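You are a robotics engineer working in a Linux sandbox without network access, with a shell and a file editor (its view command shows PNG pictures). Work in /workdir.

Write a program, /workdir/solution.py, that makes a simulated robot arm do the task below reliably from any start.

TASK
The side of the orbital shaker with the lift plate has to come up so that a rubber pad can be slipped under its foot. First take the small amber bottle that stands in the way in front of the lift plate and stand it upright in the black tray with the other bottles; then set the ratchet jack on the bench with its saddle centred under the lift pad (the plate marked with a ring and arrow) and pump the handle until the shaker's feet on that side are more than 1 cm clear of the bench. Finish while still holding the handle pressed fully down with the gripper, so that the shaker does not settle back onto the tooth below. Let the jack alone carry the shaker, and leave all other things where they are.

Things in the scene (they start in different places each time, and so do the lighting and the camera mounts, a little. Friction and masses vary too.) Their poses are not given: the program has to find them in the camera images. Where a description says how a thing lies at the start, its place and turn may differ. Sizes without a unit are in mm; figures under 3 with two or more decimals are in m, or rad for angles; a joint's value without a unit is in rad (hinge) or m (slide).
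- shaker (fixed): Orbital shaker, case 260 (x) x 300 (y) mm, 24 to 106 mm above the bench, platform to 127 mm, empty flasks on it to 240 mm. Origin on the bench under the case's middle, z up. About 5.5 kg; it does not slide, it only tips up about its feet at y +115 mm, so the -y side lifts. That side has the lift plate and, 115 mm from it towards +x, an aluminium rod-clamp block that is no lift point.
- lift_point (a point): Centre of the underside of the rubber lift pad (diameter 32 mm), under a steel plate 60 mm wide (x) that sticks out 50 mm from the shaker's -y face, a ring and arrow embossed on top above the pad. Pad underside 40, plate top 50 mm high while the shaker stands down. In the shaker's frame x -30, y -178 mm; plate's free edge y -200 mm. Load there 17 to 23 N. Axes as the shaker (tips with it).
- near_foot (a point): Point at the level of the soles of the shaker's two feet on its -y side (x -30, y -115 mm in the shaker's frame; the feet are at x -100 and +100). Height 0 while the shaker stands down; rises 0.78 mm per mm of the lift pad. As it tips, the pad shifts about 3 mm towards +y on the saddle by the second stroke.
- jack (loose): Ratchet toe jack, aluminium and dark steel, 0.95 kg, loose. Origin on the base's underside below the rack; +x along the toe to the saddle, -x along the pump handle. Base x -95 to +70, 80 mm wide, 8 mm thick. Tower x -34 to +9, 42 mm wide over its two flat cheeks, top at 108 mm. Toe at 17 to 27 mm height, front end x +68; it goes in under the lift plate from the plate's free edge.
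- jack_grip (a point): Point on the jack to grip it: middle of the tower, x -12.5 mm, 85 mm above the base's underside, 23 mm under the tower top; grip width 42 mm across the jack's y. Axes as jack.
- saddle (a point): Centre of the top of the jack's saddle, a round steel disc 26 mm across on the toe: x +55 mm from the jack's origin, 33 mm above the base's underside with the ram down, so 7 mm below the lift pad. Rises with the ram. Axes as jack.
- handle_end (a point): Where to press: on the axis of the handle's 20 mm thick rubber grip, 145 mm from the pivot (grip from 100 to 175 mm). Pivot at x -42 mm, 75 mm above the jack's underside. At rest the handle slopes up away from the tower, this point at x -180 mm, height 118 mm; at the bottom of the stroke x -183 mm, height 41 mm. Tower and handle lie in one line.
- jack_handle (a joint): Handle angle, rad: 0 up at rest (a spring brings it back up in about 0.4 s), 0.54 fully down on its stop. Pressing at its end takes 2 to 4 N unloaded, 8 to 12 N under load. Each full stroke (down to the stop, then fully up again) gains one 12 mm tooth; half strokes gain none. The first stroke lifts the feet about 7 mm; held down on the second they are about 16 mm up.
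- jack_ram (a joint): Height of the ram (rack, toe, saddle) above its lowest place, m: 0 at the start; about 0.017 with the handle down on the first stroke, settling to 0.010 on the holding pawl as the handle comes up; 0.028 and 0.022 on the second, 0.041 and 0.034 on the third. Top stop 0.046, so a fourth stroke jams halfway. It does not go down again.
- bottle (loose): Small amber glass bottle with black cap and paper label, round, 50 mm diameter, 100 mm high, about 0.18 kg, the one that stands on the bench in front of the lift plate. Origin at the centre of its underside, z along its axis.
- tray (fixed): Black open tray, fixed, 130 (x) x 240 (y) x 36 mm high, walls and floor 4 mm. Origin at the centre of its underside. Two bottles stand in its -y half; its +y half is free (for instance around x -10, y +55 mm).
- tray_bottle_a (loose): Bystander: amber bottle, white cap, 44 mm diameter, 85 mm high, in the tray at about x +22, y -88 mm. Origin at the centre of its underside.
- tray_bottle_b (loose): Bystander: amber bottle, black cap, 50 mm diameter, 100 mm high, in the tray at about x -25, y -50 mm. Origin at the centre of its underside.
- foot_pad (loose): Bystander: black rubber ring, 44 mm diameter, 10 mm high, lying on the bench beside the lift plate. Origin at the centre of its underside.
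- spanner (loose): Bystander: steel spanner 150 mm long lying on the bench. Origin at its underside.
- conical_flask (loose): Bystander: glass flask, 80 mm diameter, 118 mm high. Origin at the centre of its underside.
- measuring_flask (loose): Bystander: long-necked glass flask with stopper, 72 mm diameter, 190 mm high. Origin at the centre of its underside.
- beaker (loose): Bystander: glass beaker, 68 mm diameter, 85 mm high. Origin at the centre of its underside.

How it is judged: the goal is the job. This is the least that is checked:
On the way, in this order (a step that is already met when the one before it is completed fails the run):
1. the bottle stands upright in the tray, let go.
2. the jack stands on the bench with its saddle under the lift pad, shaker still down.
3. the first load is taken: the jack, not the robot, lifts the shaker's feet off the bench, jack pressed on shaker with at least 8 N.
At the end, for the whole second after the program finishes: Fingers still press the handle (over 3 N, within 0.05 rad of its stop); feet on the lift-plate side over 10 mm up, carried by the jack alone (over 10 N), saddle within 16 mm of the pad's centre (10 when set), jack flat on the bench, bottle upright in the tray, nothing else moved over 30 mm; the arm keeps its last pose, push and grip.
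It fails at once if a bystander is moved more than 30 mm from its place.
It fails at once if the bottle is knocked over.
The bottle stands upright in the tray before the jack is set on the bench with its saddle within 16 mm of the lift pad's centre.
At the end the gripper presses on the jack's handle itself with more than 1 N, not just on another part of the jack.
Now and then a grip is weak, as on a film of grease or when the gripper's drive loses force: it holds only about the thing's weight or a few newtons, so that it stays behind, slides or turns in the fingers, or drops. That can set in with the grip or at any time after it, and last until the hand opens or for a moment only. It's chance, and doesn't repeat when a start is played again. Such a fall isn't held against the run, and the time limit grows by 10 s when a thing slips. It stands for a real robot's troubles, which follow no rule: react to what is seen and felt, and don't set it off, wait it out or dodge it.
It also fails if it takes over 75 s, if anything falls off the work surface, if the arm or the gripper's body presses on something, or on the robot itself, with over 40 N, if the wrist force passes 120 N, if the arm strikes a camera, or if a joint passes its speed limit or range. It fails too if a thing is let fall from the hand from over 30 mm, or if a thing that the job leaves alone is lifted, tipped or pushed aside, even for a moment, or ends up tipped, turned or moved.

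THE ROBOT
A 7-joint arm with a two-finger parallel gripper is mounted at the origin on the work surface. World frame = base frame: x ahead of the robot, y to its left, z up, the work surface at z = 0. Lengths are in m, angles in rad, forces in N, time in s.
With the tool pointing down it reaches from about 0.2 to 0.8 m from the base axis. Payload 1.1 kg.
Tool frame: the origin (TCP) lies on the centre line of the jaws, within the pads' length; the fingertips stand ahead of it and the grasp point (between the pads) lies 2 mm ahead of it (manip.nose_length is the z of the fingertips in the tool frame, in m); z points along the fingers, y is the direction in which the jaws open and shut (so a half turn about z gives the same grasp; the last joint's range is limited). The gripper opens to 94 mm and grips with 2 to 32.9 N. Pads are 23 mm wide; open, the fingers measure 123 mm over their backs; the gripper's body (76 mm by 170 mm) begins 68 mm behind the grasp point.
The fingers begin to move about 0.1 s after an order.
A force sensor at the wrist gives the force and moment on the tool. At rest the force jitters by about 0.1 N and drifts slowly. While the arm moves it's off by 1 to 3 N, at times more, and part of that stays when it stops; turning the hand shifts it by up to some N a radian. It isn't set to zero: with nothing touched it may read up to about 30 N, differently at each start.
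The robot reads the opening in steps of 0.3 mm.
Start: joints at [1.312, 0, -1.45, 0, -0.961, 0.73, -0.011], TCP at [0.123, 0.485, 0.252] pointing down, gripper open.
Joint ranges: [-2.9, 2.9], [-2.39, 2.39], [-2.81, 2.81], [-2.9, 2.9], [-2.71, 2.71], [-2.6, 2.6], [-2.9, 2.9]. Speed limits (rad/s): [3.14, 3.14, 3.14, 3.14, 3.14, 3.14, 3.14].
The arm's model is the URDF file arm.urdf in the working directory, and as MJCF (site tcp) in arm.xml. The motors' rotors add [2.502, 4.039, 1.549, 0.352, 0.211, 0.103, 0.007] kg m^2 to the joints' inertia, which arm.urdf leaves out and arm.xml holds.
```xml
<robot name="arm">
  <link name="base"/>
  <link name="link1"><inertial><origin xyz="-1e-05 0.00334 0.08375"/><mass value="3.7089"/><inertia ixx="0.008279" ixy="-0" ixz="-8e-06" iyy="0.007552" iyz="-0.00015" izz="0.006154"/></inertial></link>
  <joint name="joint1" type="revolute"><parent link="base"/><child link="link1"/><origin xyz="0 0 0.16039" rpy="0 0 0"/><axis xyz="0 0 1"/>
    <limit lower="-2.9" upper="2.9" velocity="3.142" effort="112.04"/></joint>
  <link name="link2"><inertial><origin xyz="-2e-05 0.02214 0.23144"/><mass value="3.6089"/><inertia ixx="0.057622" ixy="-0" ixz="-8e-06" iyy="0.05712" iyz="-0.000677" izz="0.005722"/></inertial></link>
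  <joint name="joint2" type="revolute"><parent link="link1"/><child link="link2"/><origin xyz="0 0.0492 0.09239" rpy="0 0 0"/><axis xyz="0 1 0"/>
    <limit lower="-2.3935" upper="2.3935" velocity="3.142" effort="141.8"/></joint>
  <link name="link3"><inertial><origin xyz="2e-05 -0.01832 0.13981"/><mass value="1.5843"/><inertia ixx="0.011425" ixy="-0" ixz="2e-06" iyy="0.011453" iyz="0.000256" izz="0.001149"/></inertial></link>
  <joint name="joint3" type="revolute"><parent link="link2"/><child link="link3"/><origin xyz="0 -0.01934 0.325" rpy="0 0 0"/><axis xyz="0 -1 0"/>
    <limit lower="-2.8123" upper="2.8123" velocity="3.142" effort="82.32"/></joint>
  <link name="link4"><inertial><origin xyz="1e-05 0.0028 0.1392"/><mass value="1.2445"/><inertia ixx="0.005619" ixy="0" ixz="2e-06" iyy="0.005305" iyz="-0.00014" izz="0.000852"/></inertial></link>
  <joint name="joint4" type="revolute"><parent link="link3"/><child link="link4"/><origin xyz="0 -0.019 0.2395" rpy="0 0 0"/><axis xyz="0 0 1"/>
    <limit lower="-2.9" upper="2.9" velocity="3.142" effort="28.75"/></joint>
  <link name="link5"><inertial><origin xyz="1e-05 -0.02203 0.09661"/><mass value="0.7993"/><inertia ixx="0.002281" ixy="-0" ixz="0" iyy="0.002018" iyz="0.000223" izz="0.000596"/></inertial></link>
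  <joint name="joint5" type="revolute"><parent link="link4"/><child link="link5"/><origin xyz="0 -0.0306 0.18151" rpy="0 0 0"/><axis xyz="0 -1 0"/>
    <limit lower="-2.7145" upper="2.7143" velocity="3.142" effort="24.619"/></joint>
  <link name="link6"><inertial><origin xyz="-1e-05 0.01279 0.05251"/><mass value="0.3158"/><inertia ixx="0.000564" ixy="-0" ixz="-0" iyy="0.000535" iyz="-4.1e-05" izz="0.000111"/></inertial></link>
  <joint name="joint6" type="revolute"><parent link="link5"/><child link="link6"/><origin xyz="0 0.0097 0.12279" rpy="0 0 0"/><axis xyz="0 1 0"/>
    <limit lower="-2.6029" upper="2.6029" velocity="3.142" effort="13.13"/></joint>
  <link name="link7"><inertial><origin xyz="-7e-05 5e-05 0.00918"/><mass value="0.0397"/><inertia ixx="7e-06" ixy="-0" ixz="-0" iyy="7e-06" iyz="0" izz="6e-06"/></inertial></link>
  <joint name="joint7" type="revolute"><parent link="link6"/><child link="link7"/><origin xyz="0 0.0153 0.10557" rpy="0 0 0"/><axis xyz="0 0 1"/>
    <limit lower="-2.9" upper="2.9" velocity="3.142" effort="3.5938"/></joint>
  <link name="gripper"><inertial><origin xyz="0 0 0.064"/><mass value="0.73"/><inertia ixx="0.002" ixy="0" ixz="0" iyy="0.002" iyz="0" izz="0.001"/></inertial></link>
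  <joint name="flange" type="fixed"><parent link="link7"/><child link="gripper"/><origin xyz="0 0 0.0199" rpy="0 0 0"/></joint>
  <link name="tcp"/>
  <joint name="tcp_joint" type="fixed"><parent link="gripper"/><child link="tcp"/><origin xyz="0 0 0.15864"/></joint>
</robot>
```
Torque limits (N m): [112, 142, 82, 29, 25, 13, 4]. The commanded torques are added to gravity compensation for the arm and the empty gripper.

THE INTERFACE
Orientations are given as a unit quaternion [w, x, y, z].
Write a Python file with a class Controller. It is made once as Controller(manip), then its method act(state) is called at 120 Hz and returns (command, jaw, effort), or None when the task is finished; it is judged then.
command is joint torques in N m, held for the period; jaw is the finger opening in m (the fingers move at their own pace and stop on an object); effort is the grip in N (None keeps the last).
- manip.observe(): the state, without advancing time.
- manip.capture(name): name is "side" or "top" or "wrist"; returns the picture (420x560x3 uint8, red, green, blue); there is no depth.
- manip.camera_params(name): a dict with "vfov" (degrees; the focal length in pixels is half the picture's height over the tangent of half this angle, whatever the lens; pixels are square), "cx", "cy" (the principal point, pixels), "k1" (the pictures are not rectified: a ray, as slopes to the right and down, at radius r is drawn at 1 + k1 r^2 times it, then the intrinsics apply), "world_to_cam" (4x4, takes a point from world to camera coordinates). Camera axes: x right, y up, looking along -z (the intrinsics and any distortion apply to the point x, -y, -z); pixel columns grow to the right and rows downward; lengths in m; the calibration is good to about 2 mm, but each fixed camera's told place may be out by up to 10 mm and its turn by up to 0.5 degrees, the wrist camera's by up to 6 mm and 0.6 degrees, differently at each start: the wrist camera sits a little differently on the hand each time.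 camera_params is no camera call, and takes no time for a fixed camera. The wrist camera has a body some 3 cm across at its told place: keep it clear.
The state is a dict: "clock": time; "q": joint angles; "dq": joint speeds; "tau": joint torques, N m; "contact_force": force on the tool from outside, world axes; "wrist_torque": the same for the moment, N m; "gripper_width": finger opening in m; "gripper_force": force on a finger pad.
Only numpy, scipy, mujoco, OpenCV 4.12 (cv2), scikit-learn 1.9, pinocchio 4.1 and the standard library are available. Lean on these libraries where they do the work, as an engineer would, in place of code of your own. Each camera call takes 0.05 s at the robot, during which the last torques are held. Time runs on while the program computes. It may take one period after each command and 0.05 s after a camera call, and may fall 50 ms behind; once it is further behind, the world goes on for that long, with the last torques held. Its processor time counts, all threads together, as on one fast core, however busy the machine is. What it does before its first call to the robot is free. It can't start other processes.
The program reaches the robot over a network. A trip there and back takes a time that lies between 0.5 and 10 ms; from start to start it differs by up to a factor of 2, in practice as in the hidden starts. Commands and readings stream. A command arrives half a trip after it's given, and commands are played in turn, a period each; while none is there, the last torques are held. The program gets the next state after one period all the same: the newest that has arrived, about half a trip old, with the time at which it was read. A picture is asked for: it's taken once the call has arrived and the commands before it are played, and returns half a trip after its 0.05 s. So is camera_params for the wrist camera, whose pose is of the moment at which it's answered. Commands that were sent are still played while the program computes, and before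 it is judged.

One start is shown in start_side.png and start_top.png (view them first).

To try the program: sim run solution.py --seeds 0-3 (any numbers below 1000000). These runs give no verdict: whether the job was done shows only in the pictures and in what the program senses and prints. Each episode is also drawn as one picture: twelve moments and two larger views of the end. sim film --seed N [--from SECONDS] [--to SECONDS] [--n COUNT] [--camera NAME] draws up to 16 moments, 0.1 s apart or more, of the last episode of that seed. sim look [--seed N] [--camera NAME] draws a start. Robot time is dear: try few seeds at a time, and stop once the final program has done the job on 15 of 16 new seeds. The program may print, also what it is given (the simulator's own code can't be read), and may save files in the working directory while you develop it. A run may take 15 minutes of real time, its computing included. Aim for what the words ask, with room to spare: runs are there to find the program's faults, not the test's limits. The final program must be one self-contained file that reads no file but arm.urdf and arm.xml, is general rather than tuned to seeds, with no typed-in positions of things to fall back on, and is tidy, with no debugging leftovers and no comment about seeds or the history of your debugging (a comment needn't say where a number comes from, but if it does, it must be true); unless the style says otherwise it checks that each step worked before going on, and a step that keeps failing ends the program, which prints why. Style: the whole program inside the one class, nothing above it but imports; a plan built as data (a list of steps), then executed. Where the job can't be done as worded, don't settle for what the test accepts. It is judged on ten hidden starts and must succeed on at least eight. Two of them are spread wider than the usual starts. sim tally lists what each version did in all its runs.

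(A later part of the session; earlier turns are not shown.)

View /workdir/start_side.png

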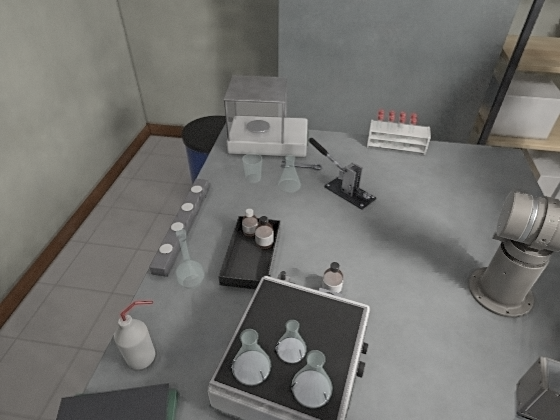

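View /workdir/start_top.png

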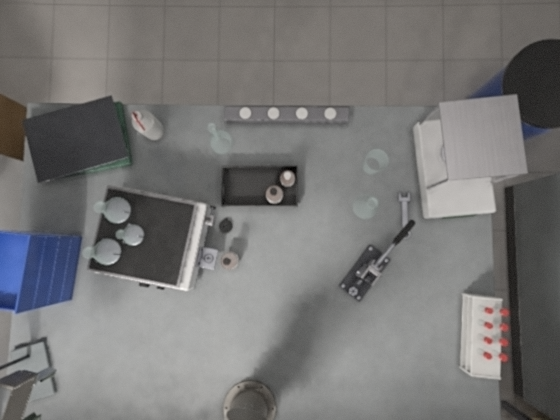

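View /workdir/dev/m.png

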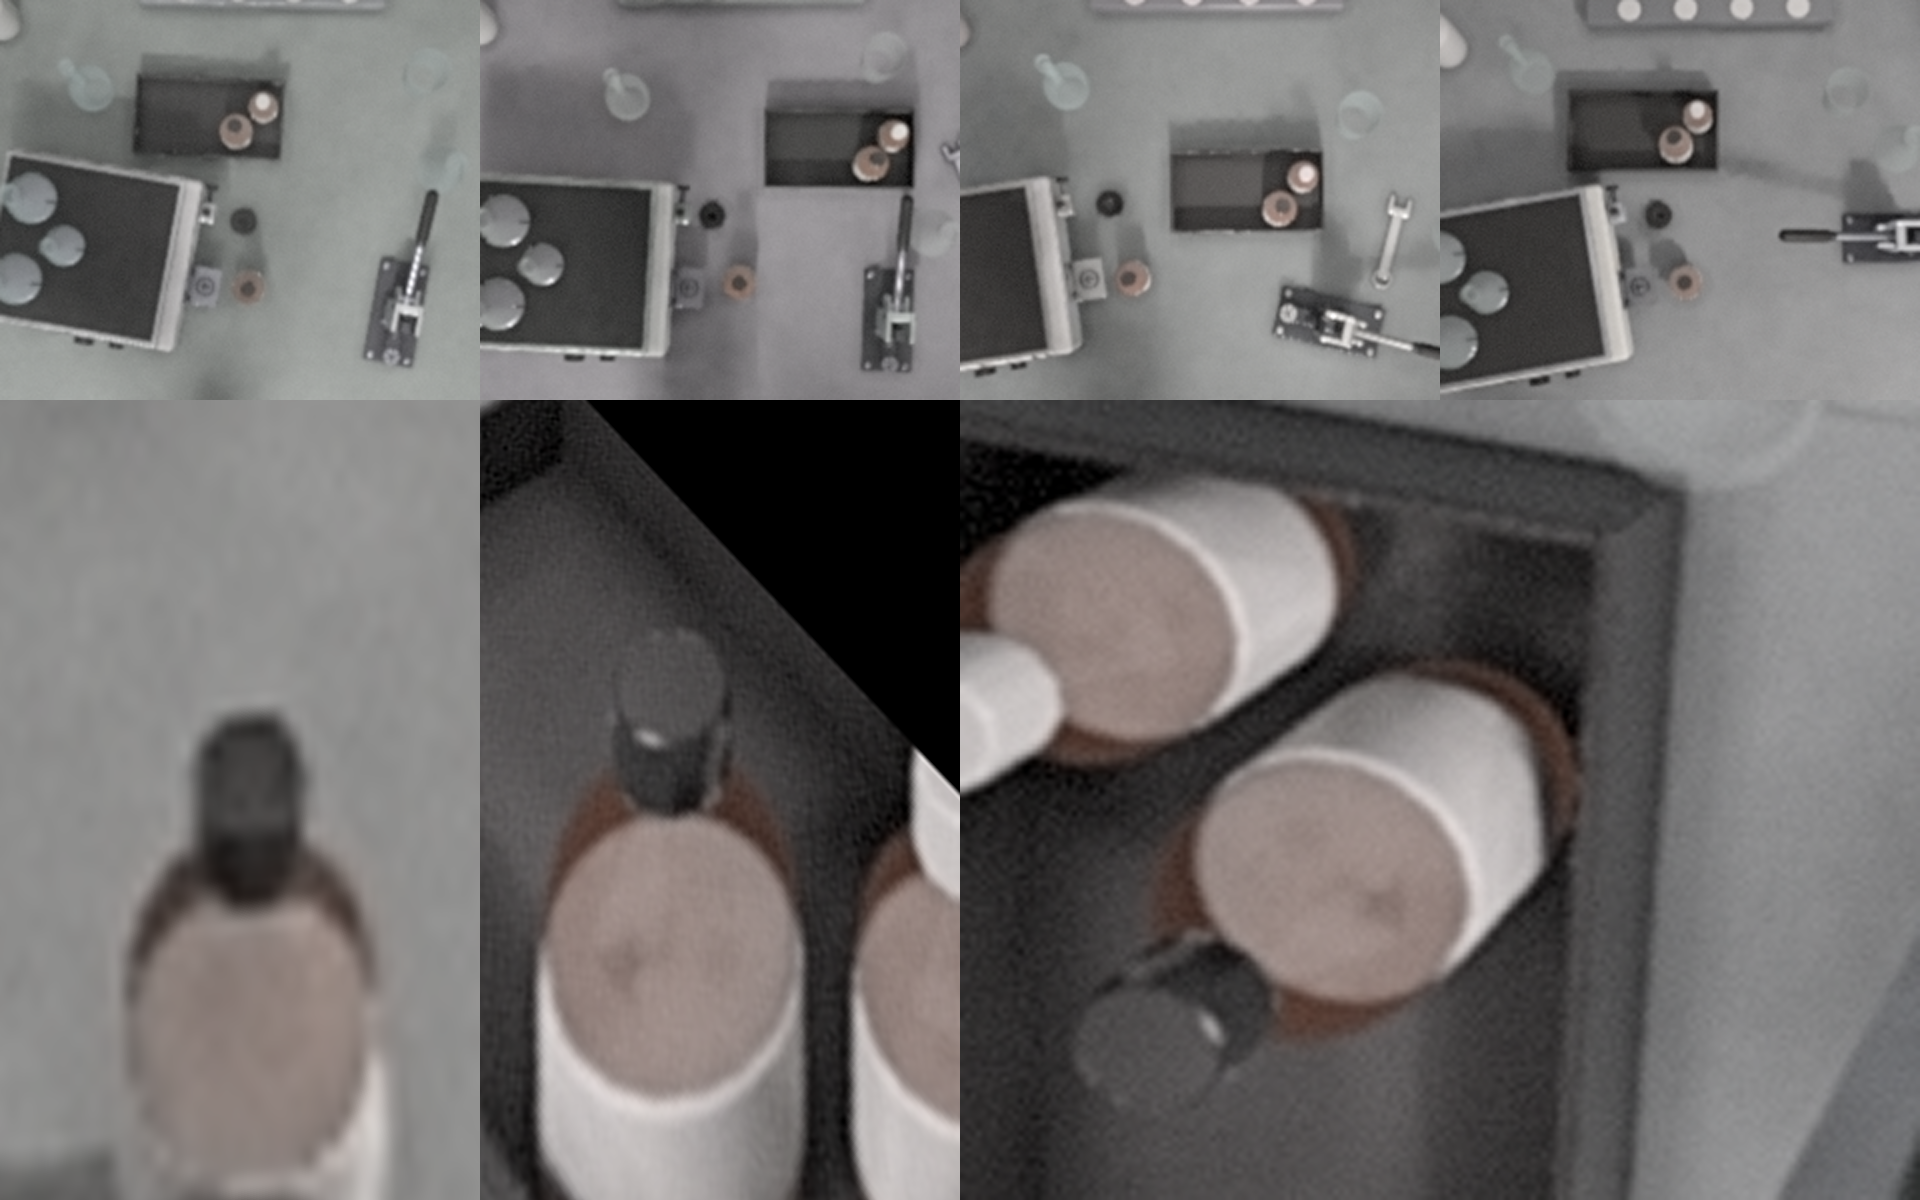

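```bash
cd /workdir; python3 - <<'E'
s=open('solution.py').read()
s=s.replace('''        outlines["jack", "top"] =''','''        outlines["bottle", "top"] = disc(0, 0, 0.055, 0.027, 24, True)
        outlines["jack", "top"] =''')
s=s.replace('view["amber"] = 2 * np.log','view["amber"] = 3 * np.log')
open('solution.py','w').write(s)
E
python3 dev/off.py
```

View /workdir/dev/m.png

```text
0.8305709362030029 {'shaker': array([0.5493, 0.2797, 0.0151]), 'tray': array([ 0.7122, -0.1439, -0.0041]), 'jack': array([ 0.4773, -0.3583, -1.4184]), 'pad': array([0.522 , 0.1012, 0.0151]), 'bottle': array([0.5346, 0.0437, 0.0151])}
pad [0.5157 0.0929 0.0151] 0.016847848892211914
tray [ 0.704  -0.1414 -0.0073] 0.027272939682006836
pad [0.5137 0.1034 0.0151] 0.016763687133789062
mount [-0.0048  0.0014 -0.0025] 0.06758952140808105 [0.5145 0.0982 0.0151] [ 0.7057 -0.1478 -0.0045]
pad plate_hi [0.5134 0.0983 0.0151] 0.014516592025756836
bottle plate_hi [0.5242 0.039  0.0151] 0.016404390335083008
bottle plate- [0.5248 0.0392 0.0151] 0.03973793983459473
jack jack [ 0.4724 -0.3615 -1.4111] 0.0728452205657959
jack jack90 [ 0.4723 -0.3593 -1.421 ] 0.07565426826477051
['shaker 0.77', 'tray 0.80', 'jack 0.67', 'bottle 0.54', 'pad 0.80', 'tray 0.61', 'pad 0.78', 'pad 0.76', 'bottle 0.47', 'bottle 0.66', 'jack 0.65', 'jack 0.61']
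0.5983715057373047 {'shaker': array([0.4928, 0.3116, 0.1717]), 'tray': array([ 0.6544, -0.0722, -0.0261]), 'jack': array([ 0.4024, -0.3545,  2.8791]), 'pad': array([0.4936, 0.1311, 0.1717]), 'bottle': array([0.4998, 0.0652, 0.1717])}
pad [0.497  0.1134 0.1717] 0.015696287155151367
tray [ 0.6688 -0.0832 -0.0201] 0.01970505714416504
pad [0.5036 0.123  0.1717] 0.017730236053466797
mount [-0.0038 -0.0035  0.0013] 0.07010769844055176 [0.5002 0.1183 0.1717] [ 0.6647 -0.0881 -0.0207]
pad plate_hi [0.5    0.1179 0.1717] 0.01553654670715332
bottle plate_hi [0.5071 0.0471 0.1717] 0.024938344955444336
bottle plate- [0.5064 0.048  0.1717] 0.01798725128173828
Traceback (most recent call last):
  File "/workdir/dev/off.py", line 33, in <module>
    v=view(c,S[tag]);t=time.time();c.find_near(v,nm,.05,.45*(nm=='jack'),step=.001 if nm=='pad' else .002);print(nm,tag,c.poses[nm],time.time()-t)
                                   ~~~~~~~~~~~^^^^^^^^^^^^^^^^^^^^^^^^^^^^^^^^^^^^^^^^^^^^^^^^^^^^^^^^^^^^
  File "/workdir/solution.py", line 633, in find_near
    self.find(view, name, pose[:2] - span, pose[:2] + span, pose[2] + 0.05 * np.arange(-count, count + 1), step)
    ~~~~~~~~~^^^^^^^^^^^^^^^^^^^^^^^^^^^^^^^^^^^^^^^^^^^^^^^^^^^^^^^^^^^^^^^^^^^^^^^^^^^^^^^^^^^^^^^^^^^^^^^^^^^
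  File "/workdir/solution.py", line 639, in find
    raise self.Fault(f"no standing {name} in the {view['camera']} picture (match {score:.2f})")
solution.Controller.Fault: no standing jack in the wrist picture (match 0.40)
```

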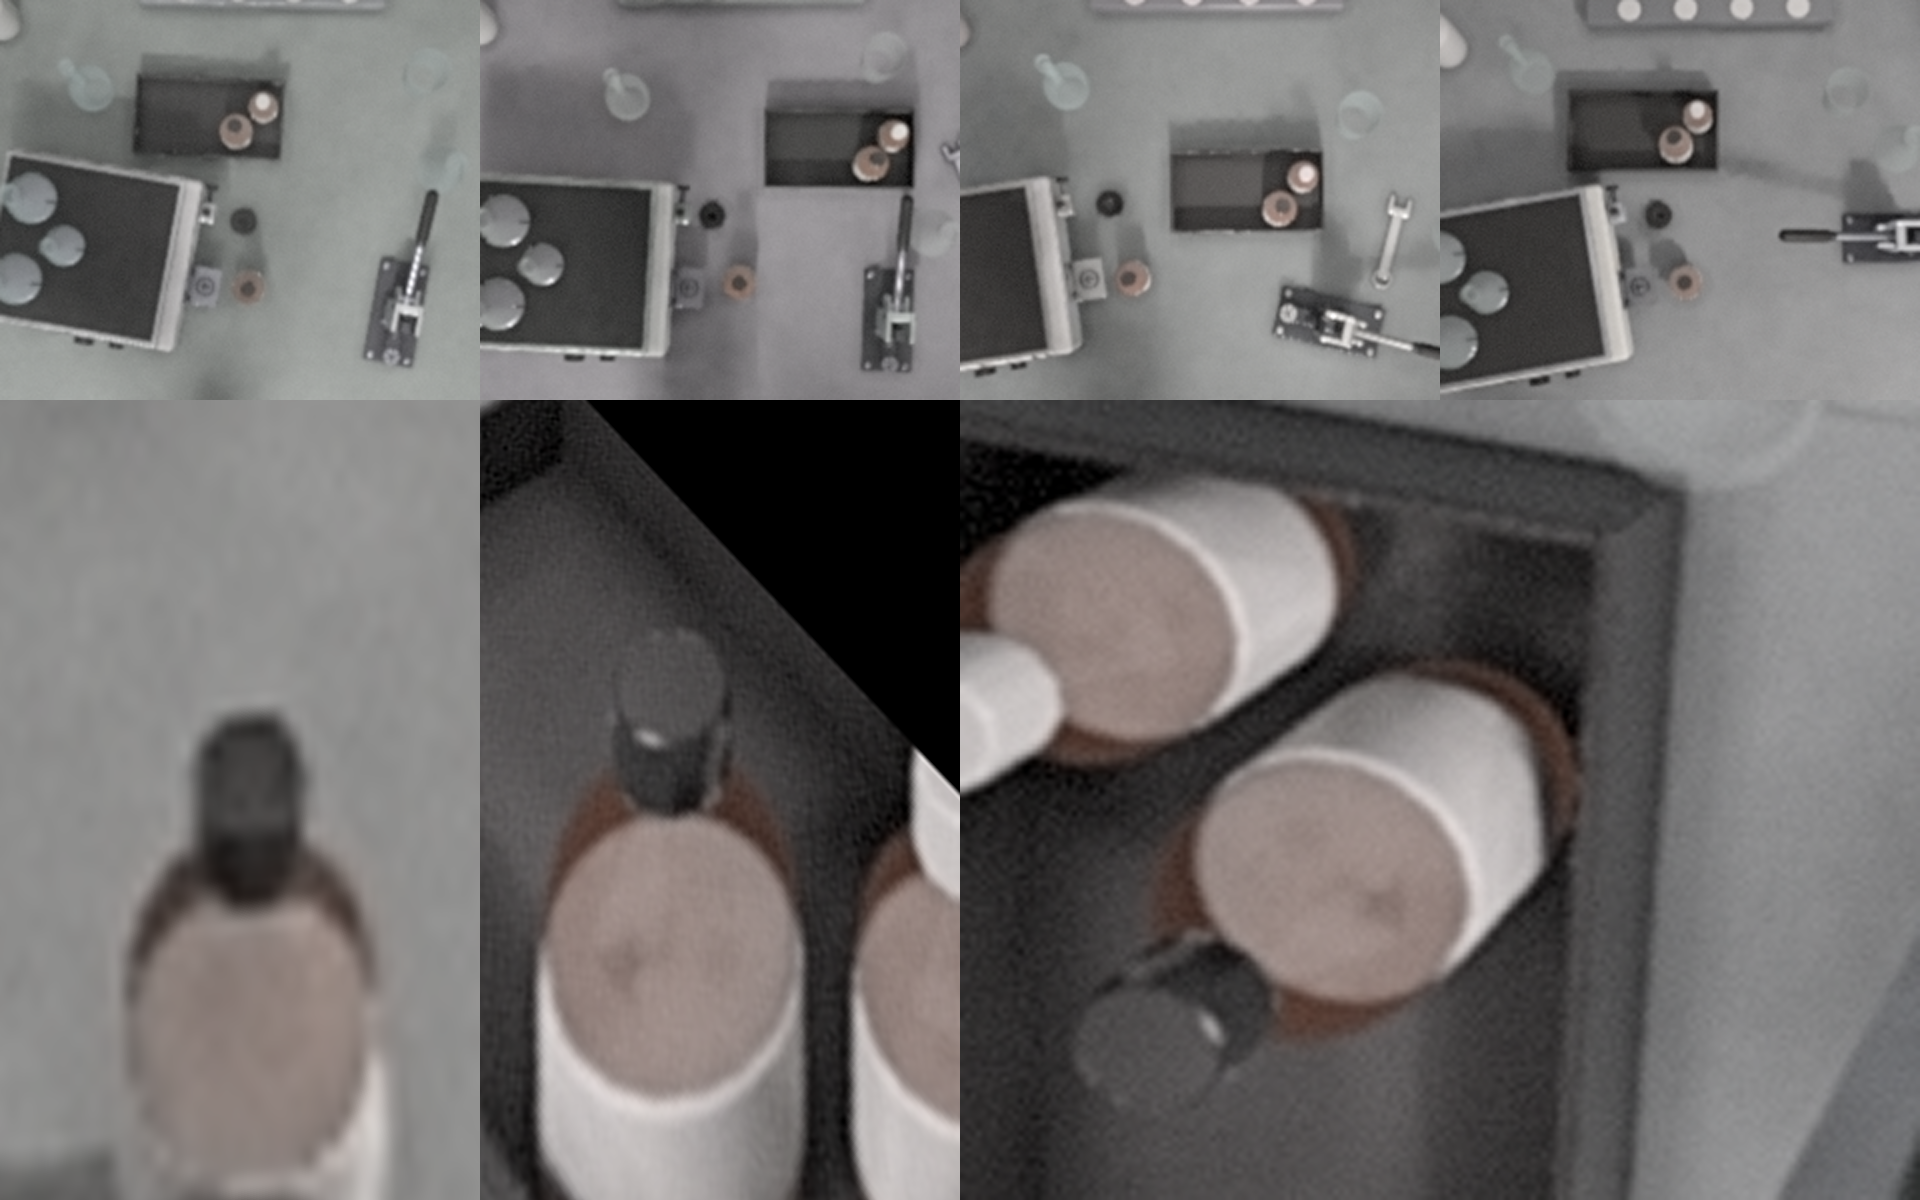

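```bash
cd /workdir; sed -i 's/"jack": 0.42/"jack": 0.3/' solution.py; python3 dev/off.py 2>&1 | tail -12
```

View /workdir/dev/m.png

```text
pad plate_hi [0.5    0.1179 0.1717] 0.016154050827026367
bottle plate_hi [0.5071 0.0471 0.1717] 0.02638721466064453
bottle plate- [0.5064 0.048  0.1717] 0.021773576736450195
jack jack [ 0.411  -0.3725  2.8905] 0.06401968002319336
jack jack90 [ 0.4105 -0.373   2.8901] 0.04721212387084961
['shaker 0.79', 'tray 0.77', 'jack 0.53', 'bottle 0.59', 'pad 0.74', 'tray 0.59', 'pad 0.70', 'pad 0.69', 'bottle 0.49', 'bottle 0.71', 'jack 0.40', 'jack 0.48']
[[ 0.63    0.68    0.52    0.4    -0.0156 -0.0798 -0.0876 -0.4265 -0.2618  0.3073 -0.2863 -3.4275]
 [ 0.64    0.68    0.53    0.49   -0.0111 -0.0765 -0.071  -0.3802 -0.2618  0.3073 -0.2863 -3.3234]
 [ 0.68    0.71    0.55    0.51   -0.0091 -0.0738 -0.0566 -0.2433 -0.0873  0.3212 -0.2706 -2.9808]
 [ 0.74    0.76    0.63    0.59    0.0038 -0.0596 -0.0163  0.0802  0.      0.3782 -0.1827 -1.0922]
 [ 0.79    0.82    0.72    0.65    0.0183 -0.047   0.0563  0.4356  0.      0.4153 -0.0628  2.7996]
 [ 0.79    0.83    0.73    0.66    0.0201 -0.0437  0.0583  0.5525  0.      0.4153 -0.0628  3.0066]]
```

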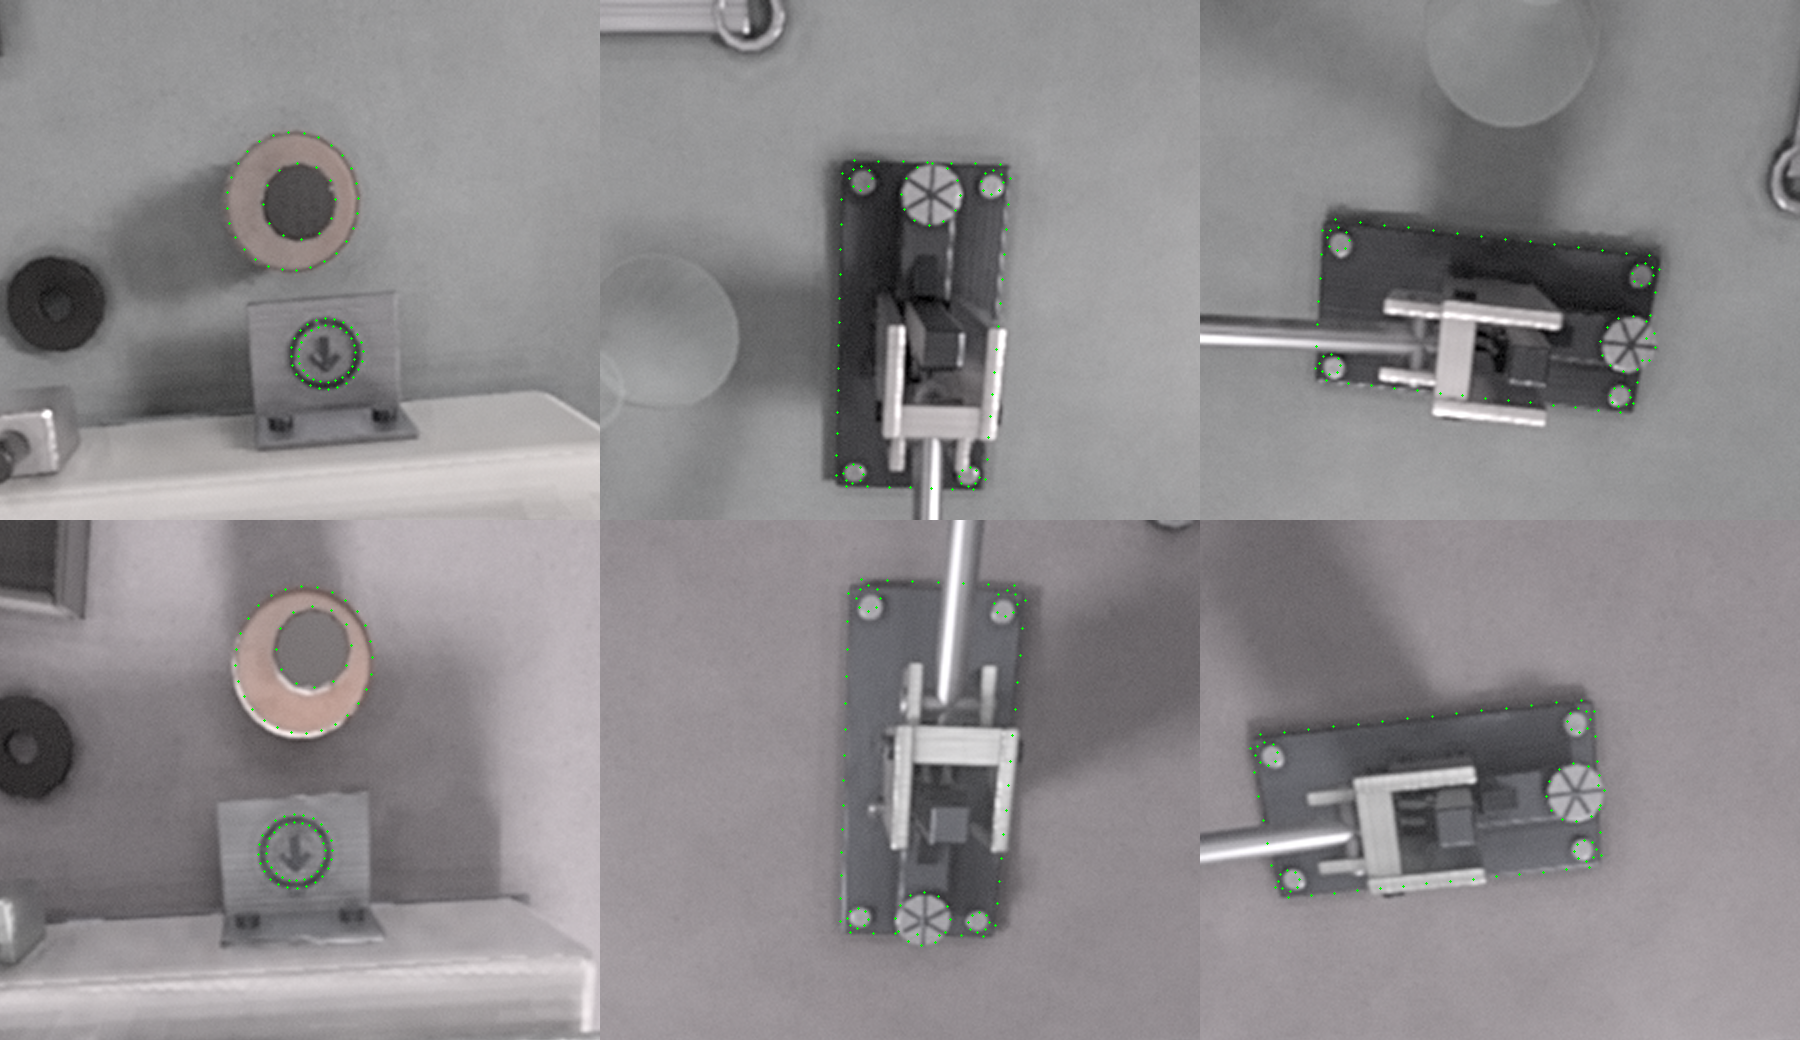

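```bash
cd /workdir; python3 - <<'E'
s=open('solution.py').read()
def R(a,b):
    global s
    assert s.count(a)==1,a
    s=s.replace(a,b)
R("(-0.087, 0.062) for y in (-0.031, 0.031)","(-0.085, 0.06) for y in (-0.03, 0.03)")
R("0.01, 0.0053, 8","0.01, 0.005, 8")
R('''        self.weight = 0.0
''','')
R('''        self.weight = -self.felt()[2] if self.target[2] == self.grip_z else self.weight + 0.3 * (-self.felt()[2] - self.weight)
        return self.held == "jack" and self.weight < 0.4 * self.JACK_WEIGHT
''','''        return self.held == "jack" and self.force_zero[2] - self.slow_force[2] < 0.4 * self.JACK_WEIGHT
''')
R('''- self.force)
        try:''','''- self.force)
        self.slow_force += 0.15 * (self.force - self.slow_force)
        try:''')
R('''        self.force_zero = self.force.copy()
        self.told''','''        self.slow_force, self.force_zero = self.force.copy(), self.force.copy()
        self.told''')
R('''        self.force_zero = self.force.copy()

''','''        self.force_zero = self.slow_force.copy()

''')
R('''            borne = self.held == "jack" and -self.felt()[2] < 0.4 * self.JACK_WEIGHT
            if self.held and not borne and self.state["gripper_width"] > 0.012:
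''','''            if self.holding():
''')
R('''    def slipped(self):''','''    def holding(self):
        return self.held is not None and self.state["gripper_width"] > 0.012

    def slipped(self):''')
R("lift = 0.062","lift = 0.068")
R('''        yield from self.carry(np.r_[spot, self.target[2], tray[2] - np.pi / 2])
''','''        try:
            yield from self.carry(np.r_[spot, self.target[2], tray[2] - np.pi / 2])
        except self.Fault:
            yield from self.fingers_settle()
            if self.holding():
                over_tray = self.box_distance(self.target[:2], tray, self.TRAY_BOX) < 1e-9
                yield from self.move(np.r_[spot if over_tray else path[0], self.target[2:]], speed=0.15)
            raise
''')
open('solution.py','w').write(s)
E
python3 dev/off.py | grep -i jack | cut -c1-250
cat > dev/tail.py <<'E'

Base=Controller
import pickle,os
class Controller(Base):
    def __init__(s,m):
        super().__init__(m);s.log=[];s.shots=[]
        s.plan=[(n,s.wrapstep(n,a),b,c) for n,a,b,c in s.plan]
    def wrapstep(s,n,a):
        def f():
            s.say(n);s.step=n;yield from a()
        return f
    def picture(s,c):
        cap=s.manip.capture
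        v=yield from super().picture(c)
        s.shots.append(dict(v,t=s.state['clock'],light=(np.exp(v['light'])-8).astype('u1'),amber=v['amber'].astype('f2'),mount=s.mount));return v
    def search(s,v,n,*a):
        r=super().search(v,n,*a);print('    ',n,v['camera'],round(float(r[0]),2),r[1].round(4));return r
    def set_down(s,h):
        r=yield from super().set_down(h);print('     set down',round(r*1e3,1));return r
    def inject(s,out):return out
    def act(s,st):
        out=super().act(st)
        if out is None:
            print({k:v.round(4) for k,v in s.poses.items()},(s.mount-s.told_mount)[:3,3].round(4))
            for c in ('side','wrist','top'):s.shots.append(dict(s.manip.camera_params(c),camera=c,im=s.manip.capture(c)))
            fn=f'dev/run_{int(s.poses["tray"][0]*1e3)}_{int(-s.poses["tray"][1]*1e3)}.pkl';print(fn)
            pickle.dump(dict(log=np.array(s.log),shots=s.shots,poses=s.poses),open(fn,'wb'));return None
        s.log.append(np.r_[st['clock'],s.hand()[:3,3],s.target,st['contact_force'],s.felt(),st['gripper_width'],st['gripper_force'],st['q'],s.q_ref,st['wrist_torque']])
        return s.inject(out)
E
cat solution.py dev/tail.py > dev/t.py; sim run dev/t.py --seeds 0
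```

```text
0.6412167549133301 {'shaker': array([0.5493, 0.2797, 0.0151]), 'tray': array([ 0.7122, -0.1439, -0.0041]), 'jack': array([ 0.4773, -0.3583, -1.4184]), 'pad': array([0.522 , 0.1012, 0.0151]), 'bottle': array([0.5346, 0.0437, 0.0151])}
jack jack [ 0.4724 -0.3614 -1.4144] 0.04807710647583008
jack jack90 [ 0.4721 -0.3596 -1.4172] 0.04687762260437012
['shaker 0.77', 'tray 0.80', 'jack 0.67', 'bottle 0.54', 'pad 0.80', 'tray 0.61', 'pad 0.78', 'pad 0.76', 'bottle 0.47', 'bottle 0.66', 'jack 0.70', 'jack 0.64']
0.81479811668396 {'shaker': array([0.4928, 0.3116, 0.1717]), 'tray': array([ 0.6544, -0.0722, -0.0261]), 'jack': array([ 0.4024, -0.3545,  2.8791]), 'pad': array([0.4936, 0.1311, 0.1717]), 'bottle': array([0.4998, 0.0652, 0.1717])}
jack jack [ 0.4098 -0.3723  2.8922] 0.05745530128479004
jack jack90 [ 0.4102 -0.3726  2.8909] 0.05803847312927246
['shaker 0.79', 'tray 0.77', 'jack 0.53', 'bottle 0.59', 'pad 0.74', 'tray 0.59', 'pad 0.70', 'pad 0.69', 'bottle 0.49', 'bottle 0.71', 'jack 0.49', 'jack 0.55']
seed 0: ran (52.99 s, 0.72 s of it while the program computed)
  peaks (forces smoothed over 0.04 s; joint_speed as a share of its limit): {'wrist_N': 11.25, 'joint_speed': 0.74}
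  printed:
    [  0.0 s] survey
         shaker top 0.77 [0.55 0.28 0.  ]
         tray top 0.8 [ 0.71  -0.145  0.   ]
         jack top 0.67 [ 0.48   -0.36    4.8869]
         bottle top 0.53 [0.5349 0.0424 0.015 ]
    [  0.2 s] calibrate
         pad wrist 0.77 [0.5149 0.0934 0.015 ]
         tray wrist 0.74 [ 0.7012 -0.1482 -0.0089]
         pad wrist 0.77 [0.5133 0.104  0.015 ]
    [  7.4 s] find bottle
         bottle wrist 0.67 [0.5248 0.0396 0.015 ]
    [  7.8 s] grip bottle
    [  9.9 s] carry bottle
         set down 0.1
    [ 14.9 s] check bottle
         bottle wrist 0.52 [ 0.71   -0.0945 -0.0034]
    [ 15.7 s] find jack
         jack wrist 0.71 [ 0.4732 -0.3604 -1.418 ]
    [ 17.2 s] grip jack
    [ 19.0 s] carry jack
         set down 0.2
    [ 26.6 s] slide jack in
         set down 0.2
    [ 29.4 s] check jack
         jack wrist 0.32 [0.5251 0.0434 1.4858]
         pad wrist 0.78 [0.5143 0.0994 0.015 ]
    [ 30.8 s] 'check jack' failed: the jack is out of place, its saddle 15.7 mm off the pad's centre
    [ 31.1 s] find jack
         jack wrist 0.42 [0.515  0.0433 1.5794]
    [ 32.5 s] grip jack
    [ 34.3 s] slide jack in
         set down 0.1
    [ 36.2 s] check jack
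         jack wrist 0.34 [0.5252 0.0441 1.4858]
         pad wrist 0.79 [0.5144 0.0991 0.015 ]
    [ 37.6 s] 'check jack' failed: the jack is out of place, its saddle 14.0 mm off the pad's centre
    [ 37.9 s] find jack
         jack wrist 0.47 [0.5159 0.0441 1.5921]
    [ 39.4 s] grip jack
    [ 41.1 s] slide jack in
         set down 0.2
    [ 43.0 s] check jack
         jack wrist 0.32 [0.5251 0.044  1.4858]
         pad wrist 0.79 [0.5143 0.099  0.015 ]
    [ 44.4 s] 'check jack' failed: the jack is out of place, its saddle 17.5 mm off the pad's centre
    [ 44.7 s] find jack
         jack wrist 0.39 [0.5139 0.0428 1.5657]
    [ 46.1 s] grip jack
    [ 47.9 s] slide jack in
         set down 0.2
    [ 49.8 s] check jack
         jack wrist 0.34 [0.5252 0.0441 1.4858]
         pad wrist 0.79 [0.5144 0.0991 0.015 ]
    [ 51.2 s] 'check jack' failed: the jack is out of place, its saddle 13.7 mm off the pad's centre
    [ 51.5 s] giving up, 'check jack' keeps failing: the jack is out of place, its saddle 13.7 mm off the pad's centre
    {'shaker': array([0.5416, 0.2768, 0.015 ]), 'tray': array([ 0.7048, -0.1465, -0.0034]), 'jack': array([0.5236, 0.0461, 1.4915]), 'pad': array([0.5143, 0.0991, 0.015 ]), 'bottle': array([ 0.7097, -0.0975, -0.0034])} [-0.0053  0.0011 -0.002 ]
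    dev/run_704_146.pkl
seed 0 drawn, picture: /workdir/pics/film_4_0.png
1 run
```

```bash
cd /workdir; python3 - <<'E'
import pickle,cv2,numpy as np
d=pickle.load(open('dev/run_704_146.pkl','rb'));S=[s['light'] for s in d['shots'] if 'light' in s]
cv2.imwrite('dev/m.png',np.vstack([np.hstack(S[i:i+2]) for i in (5,7)]).repeat(1,0))
cv2.imwrite('dev/m.png',cv2.resize(cv2.imread('dev/m.png'),None,fx=1.6,fy=1.6,interpolation=cv2.INTER_CUBIC))
E
```

View /workdir/dev/m.png

View /workdir/pics/film_4_0.png

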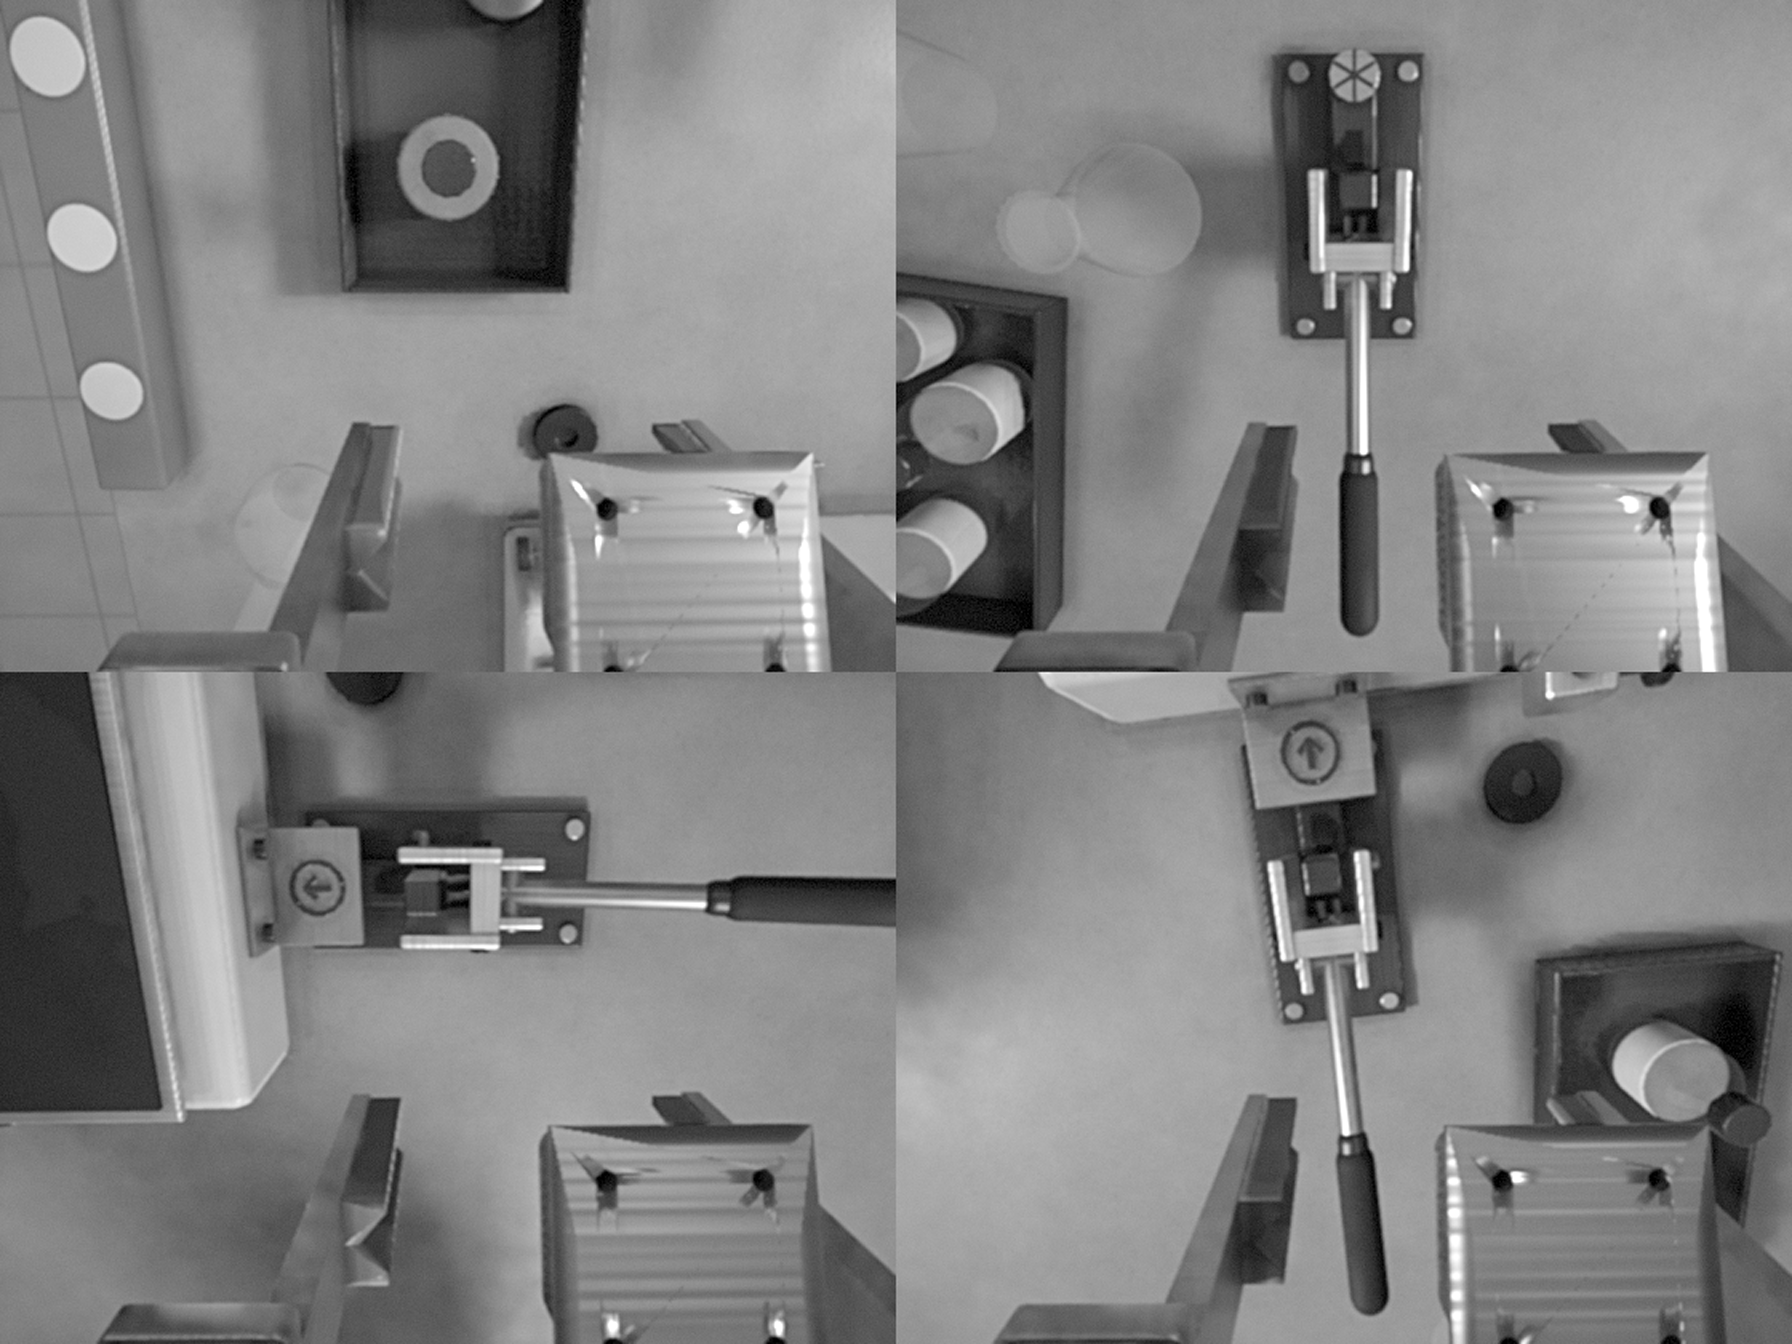

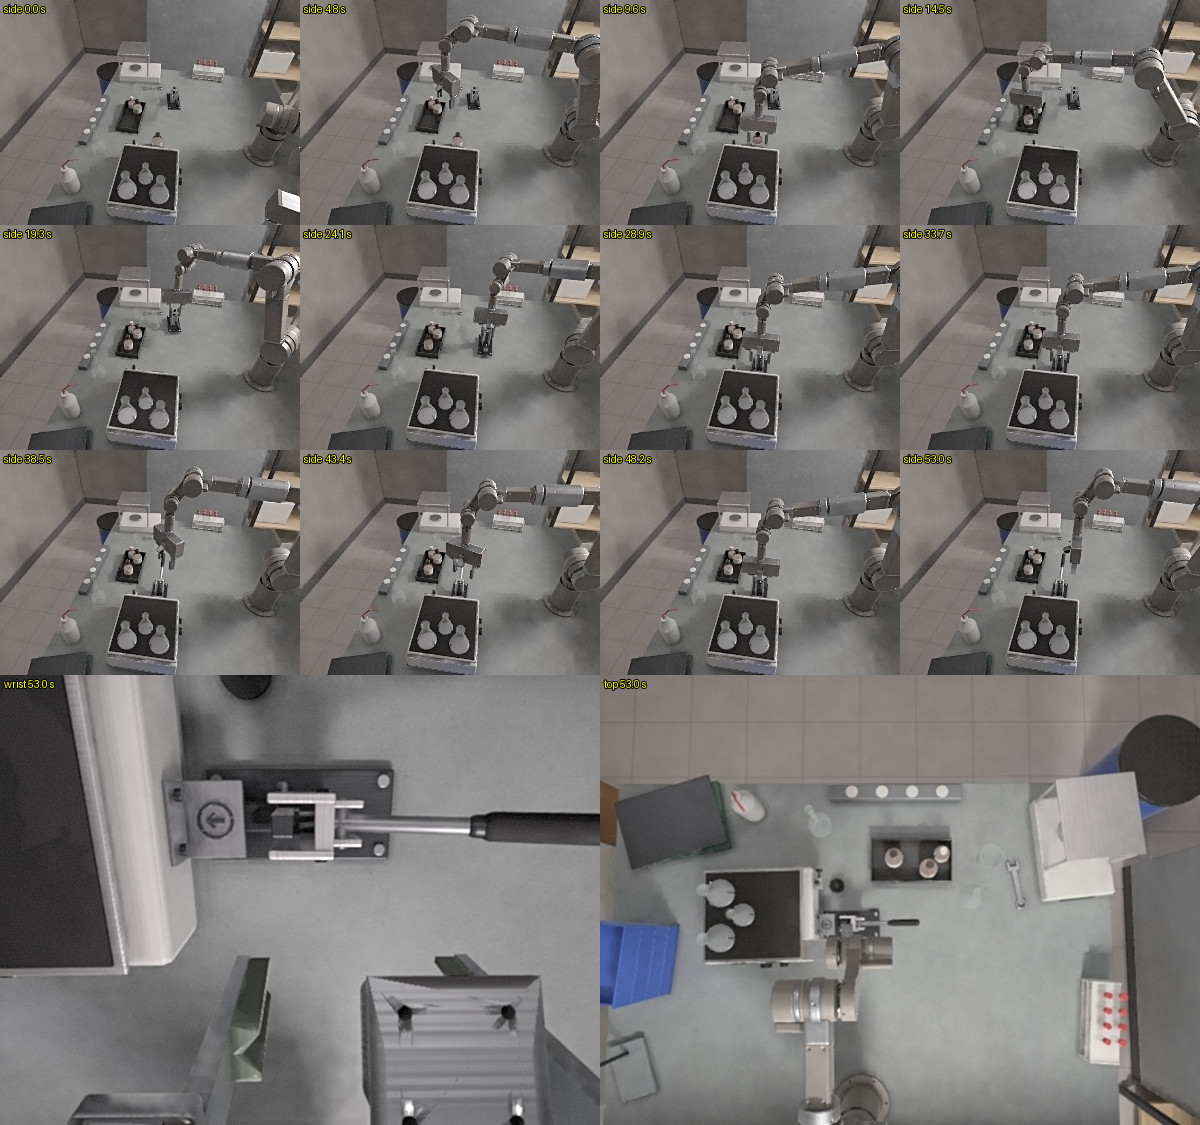

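```bash
cd /workdir; cat > dev/e.py <<'E'
import sys;sys.path.insert(0,'dev')
from off import *
d=pickle.load(open('dev/run_704_146.pkl','rb'));S=[s for s in d['shots'] if 'light' in s]
c=C(Fake());c.sc=[];v=dict(S[6]);im=v['light'];v['light']=np.log(im.astype('f4')+8);c.mount=v['mount'];c.poses={'jack':np.array([.4732,-.3604,-1.418])}
c.find_near(v,'jack',.01,.05);J=c.poses['jack'];print(J)
X,Y=np.meshgrid(np.arange(-.23,.07,.0002),np.arange(.04,-.04,-.0002));o=[]
for z in (X*0+.108,.075+np.maximum(0,-.042-X)*.3116):
    P=np.dstack([c.to_world(J,np.dstack([X,Y])),z]);r=cv2.cvtColor(cv2.remap(im,c.project(v,P).astype('f4'),None,cv2.INTER_CUBIC),cv2.COLOR_GRAY2BGR)
    r[::50,::5]=(0,255,0);r[::5,::50]=(0,255,0);r[:,1150]=(0,0,255);o.append(r)
cv2.imwrite('dev/m.png',np.vstack(o))
E
python3 dev/e.py
```

View /workdir/dev/m.png

```text
[ 0.472  -0.3611 -1.4147]
```

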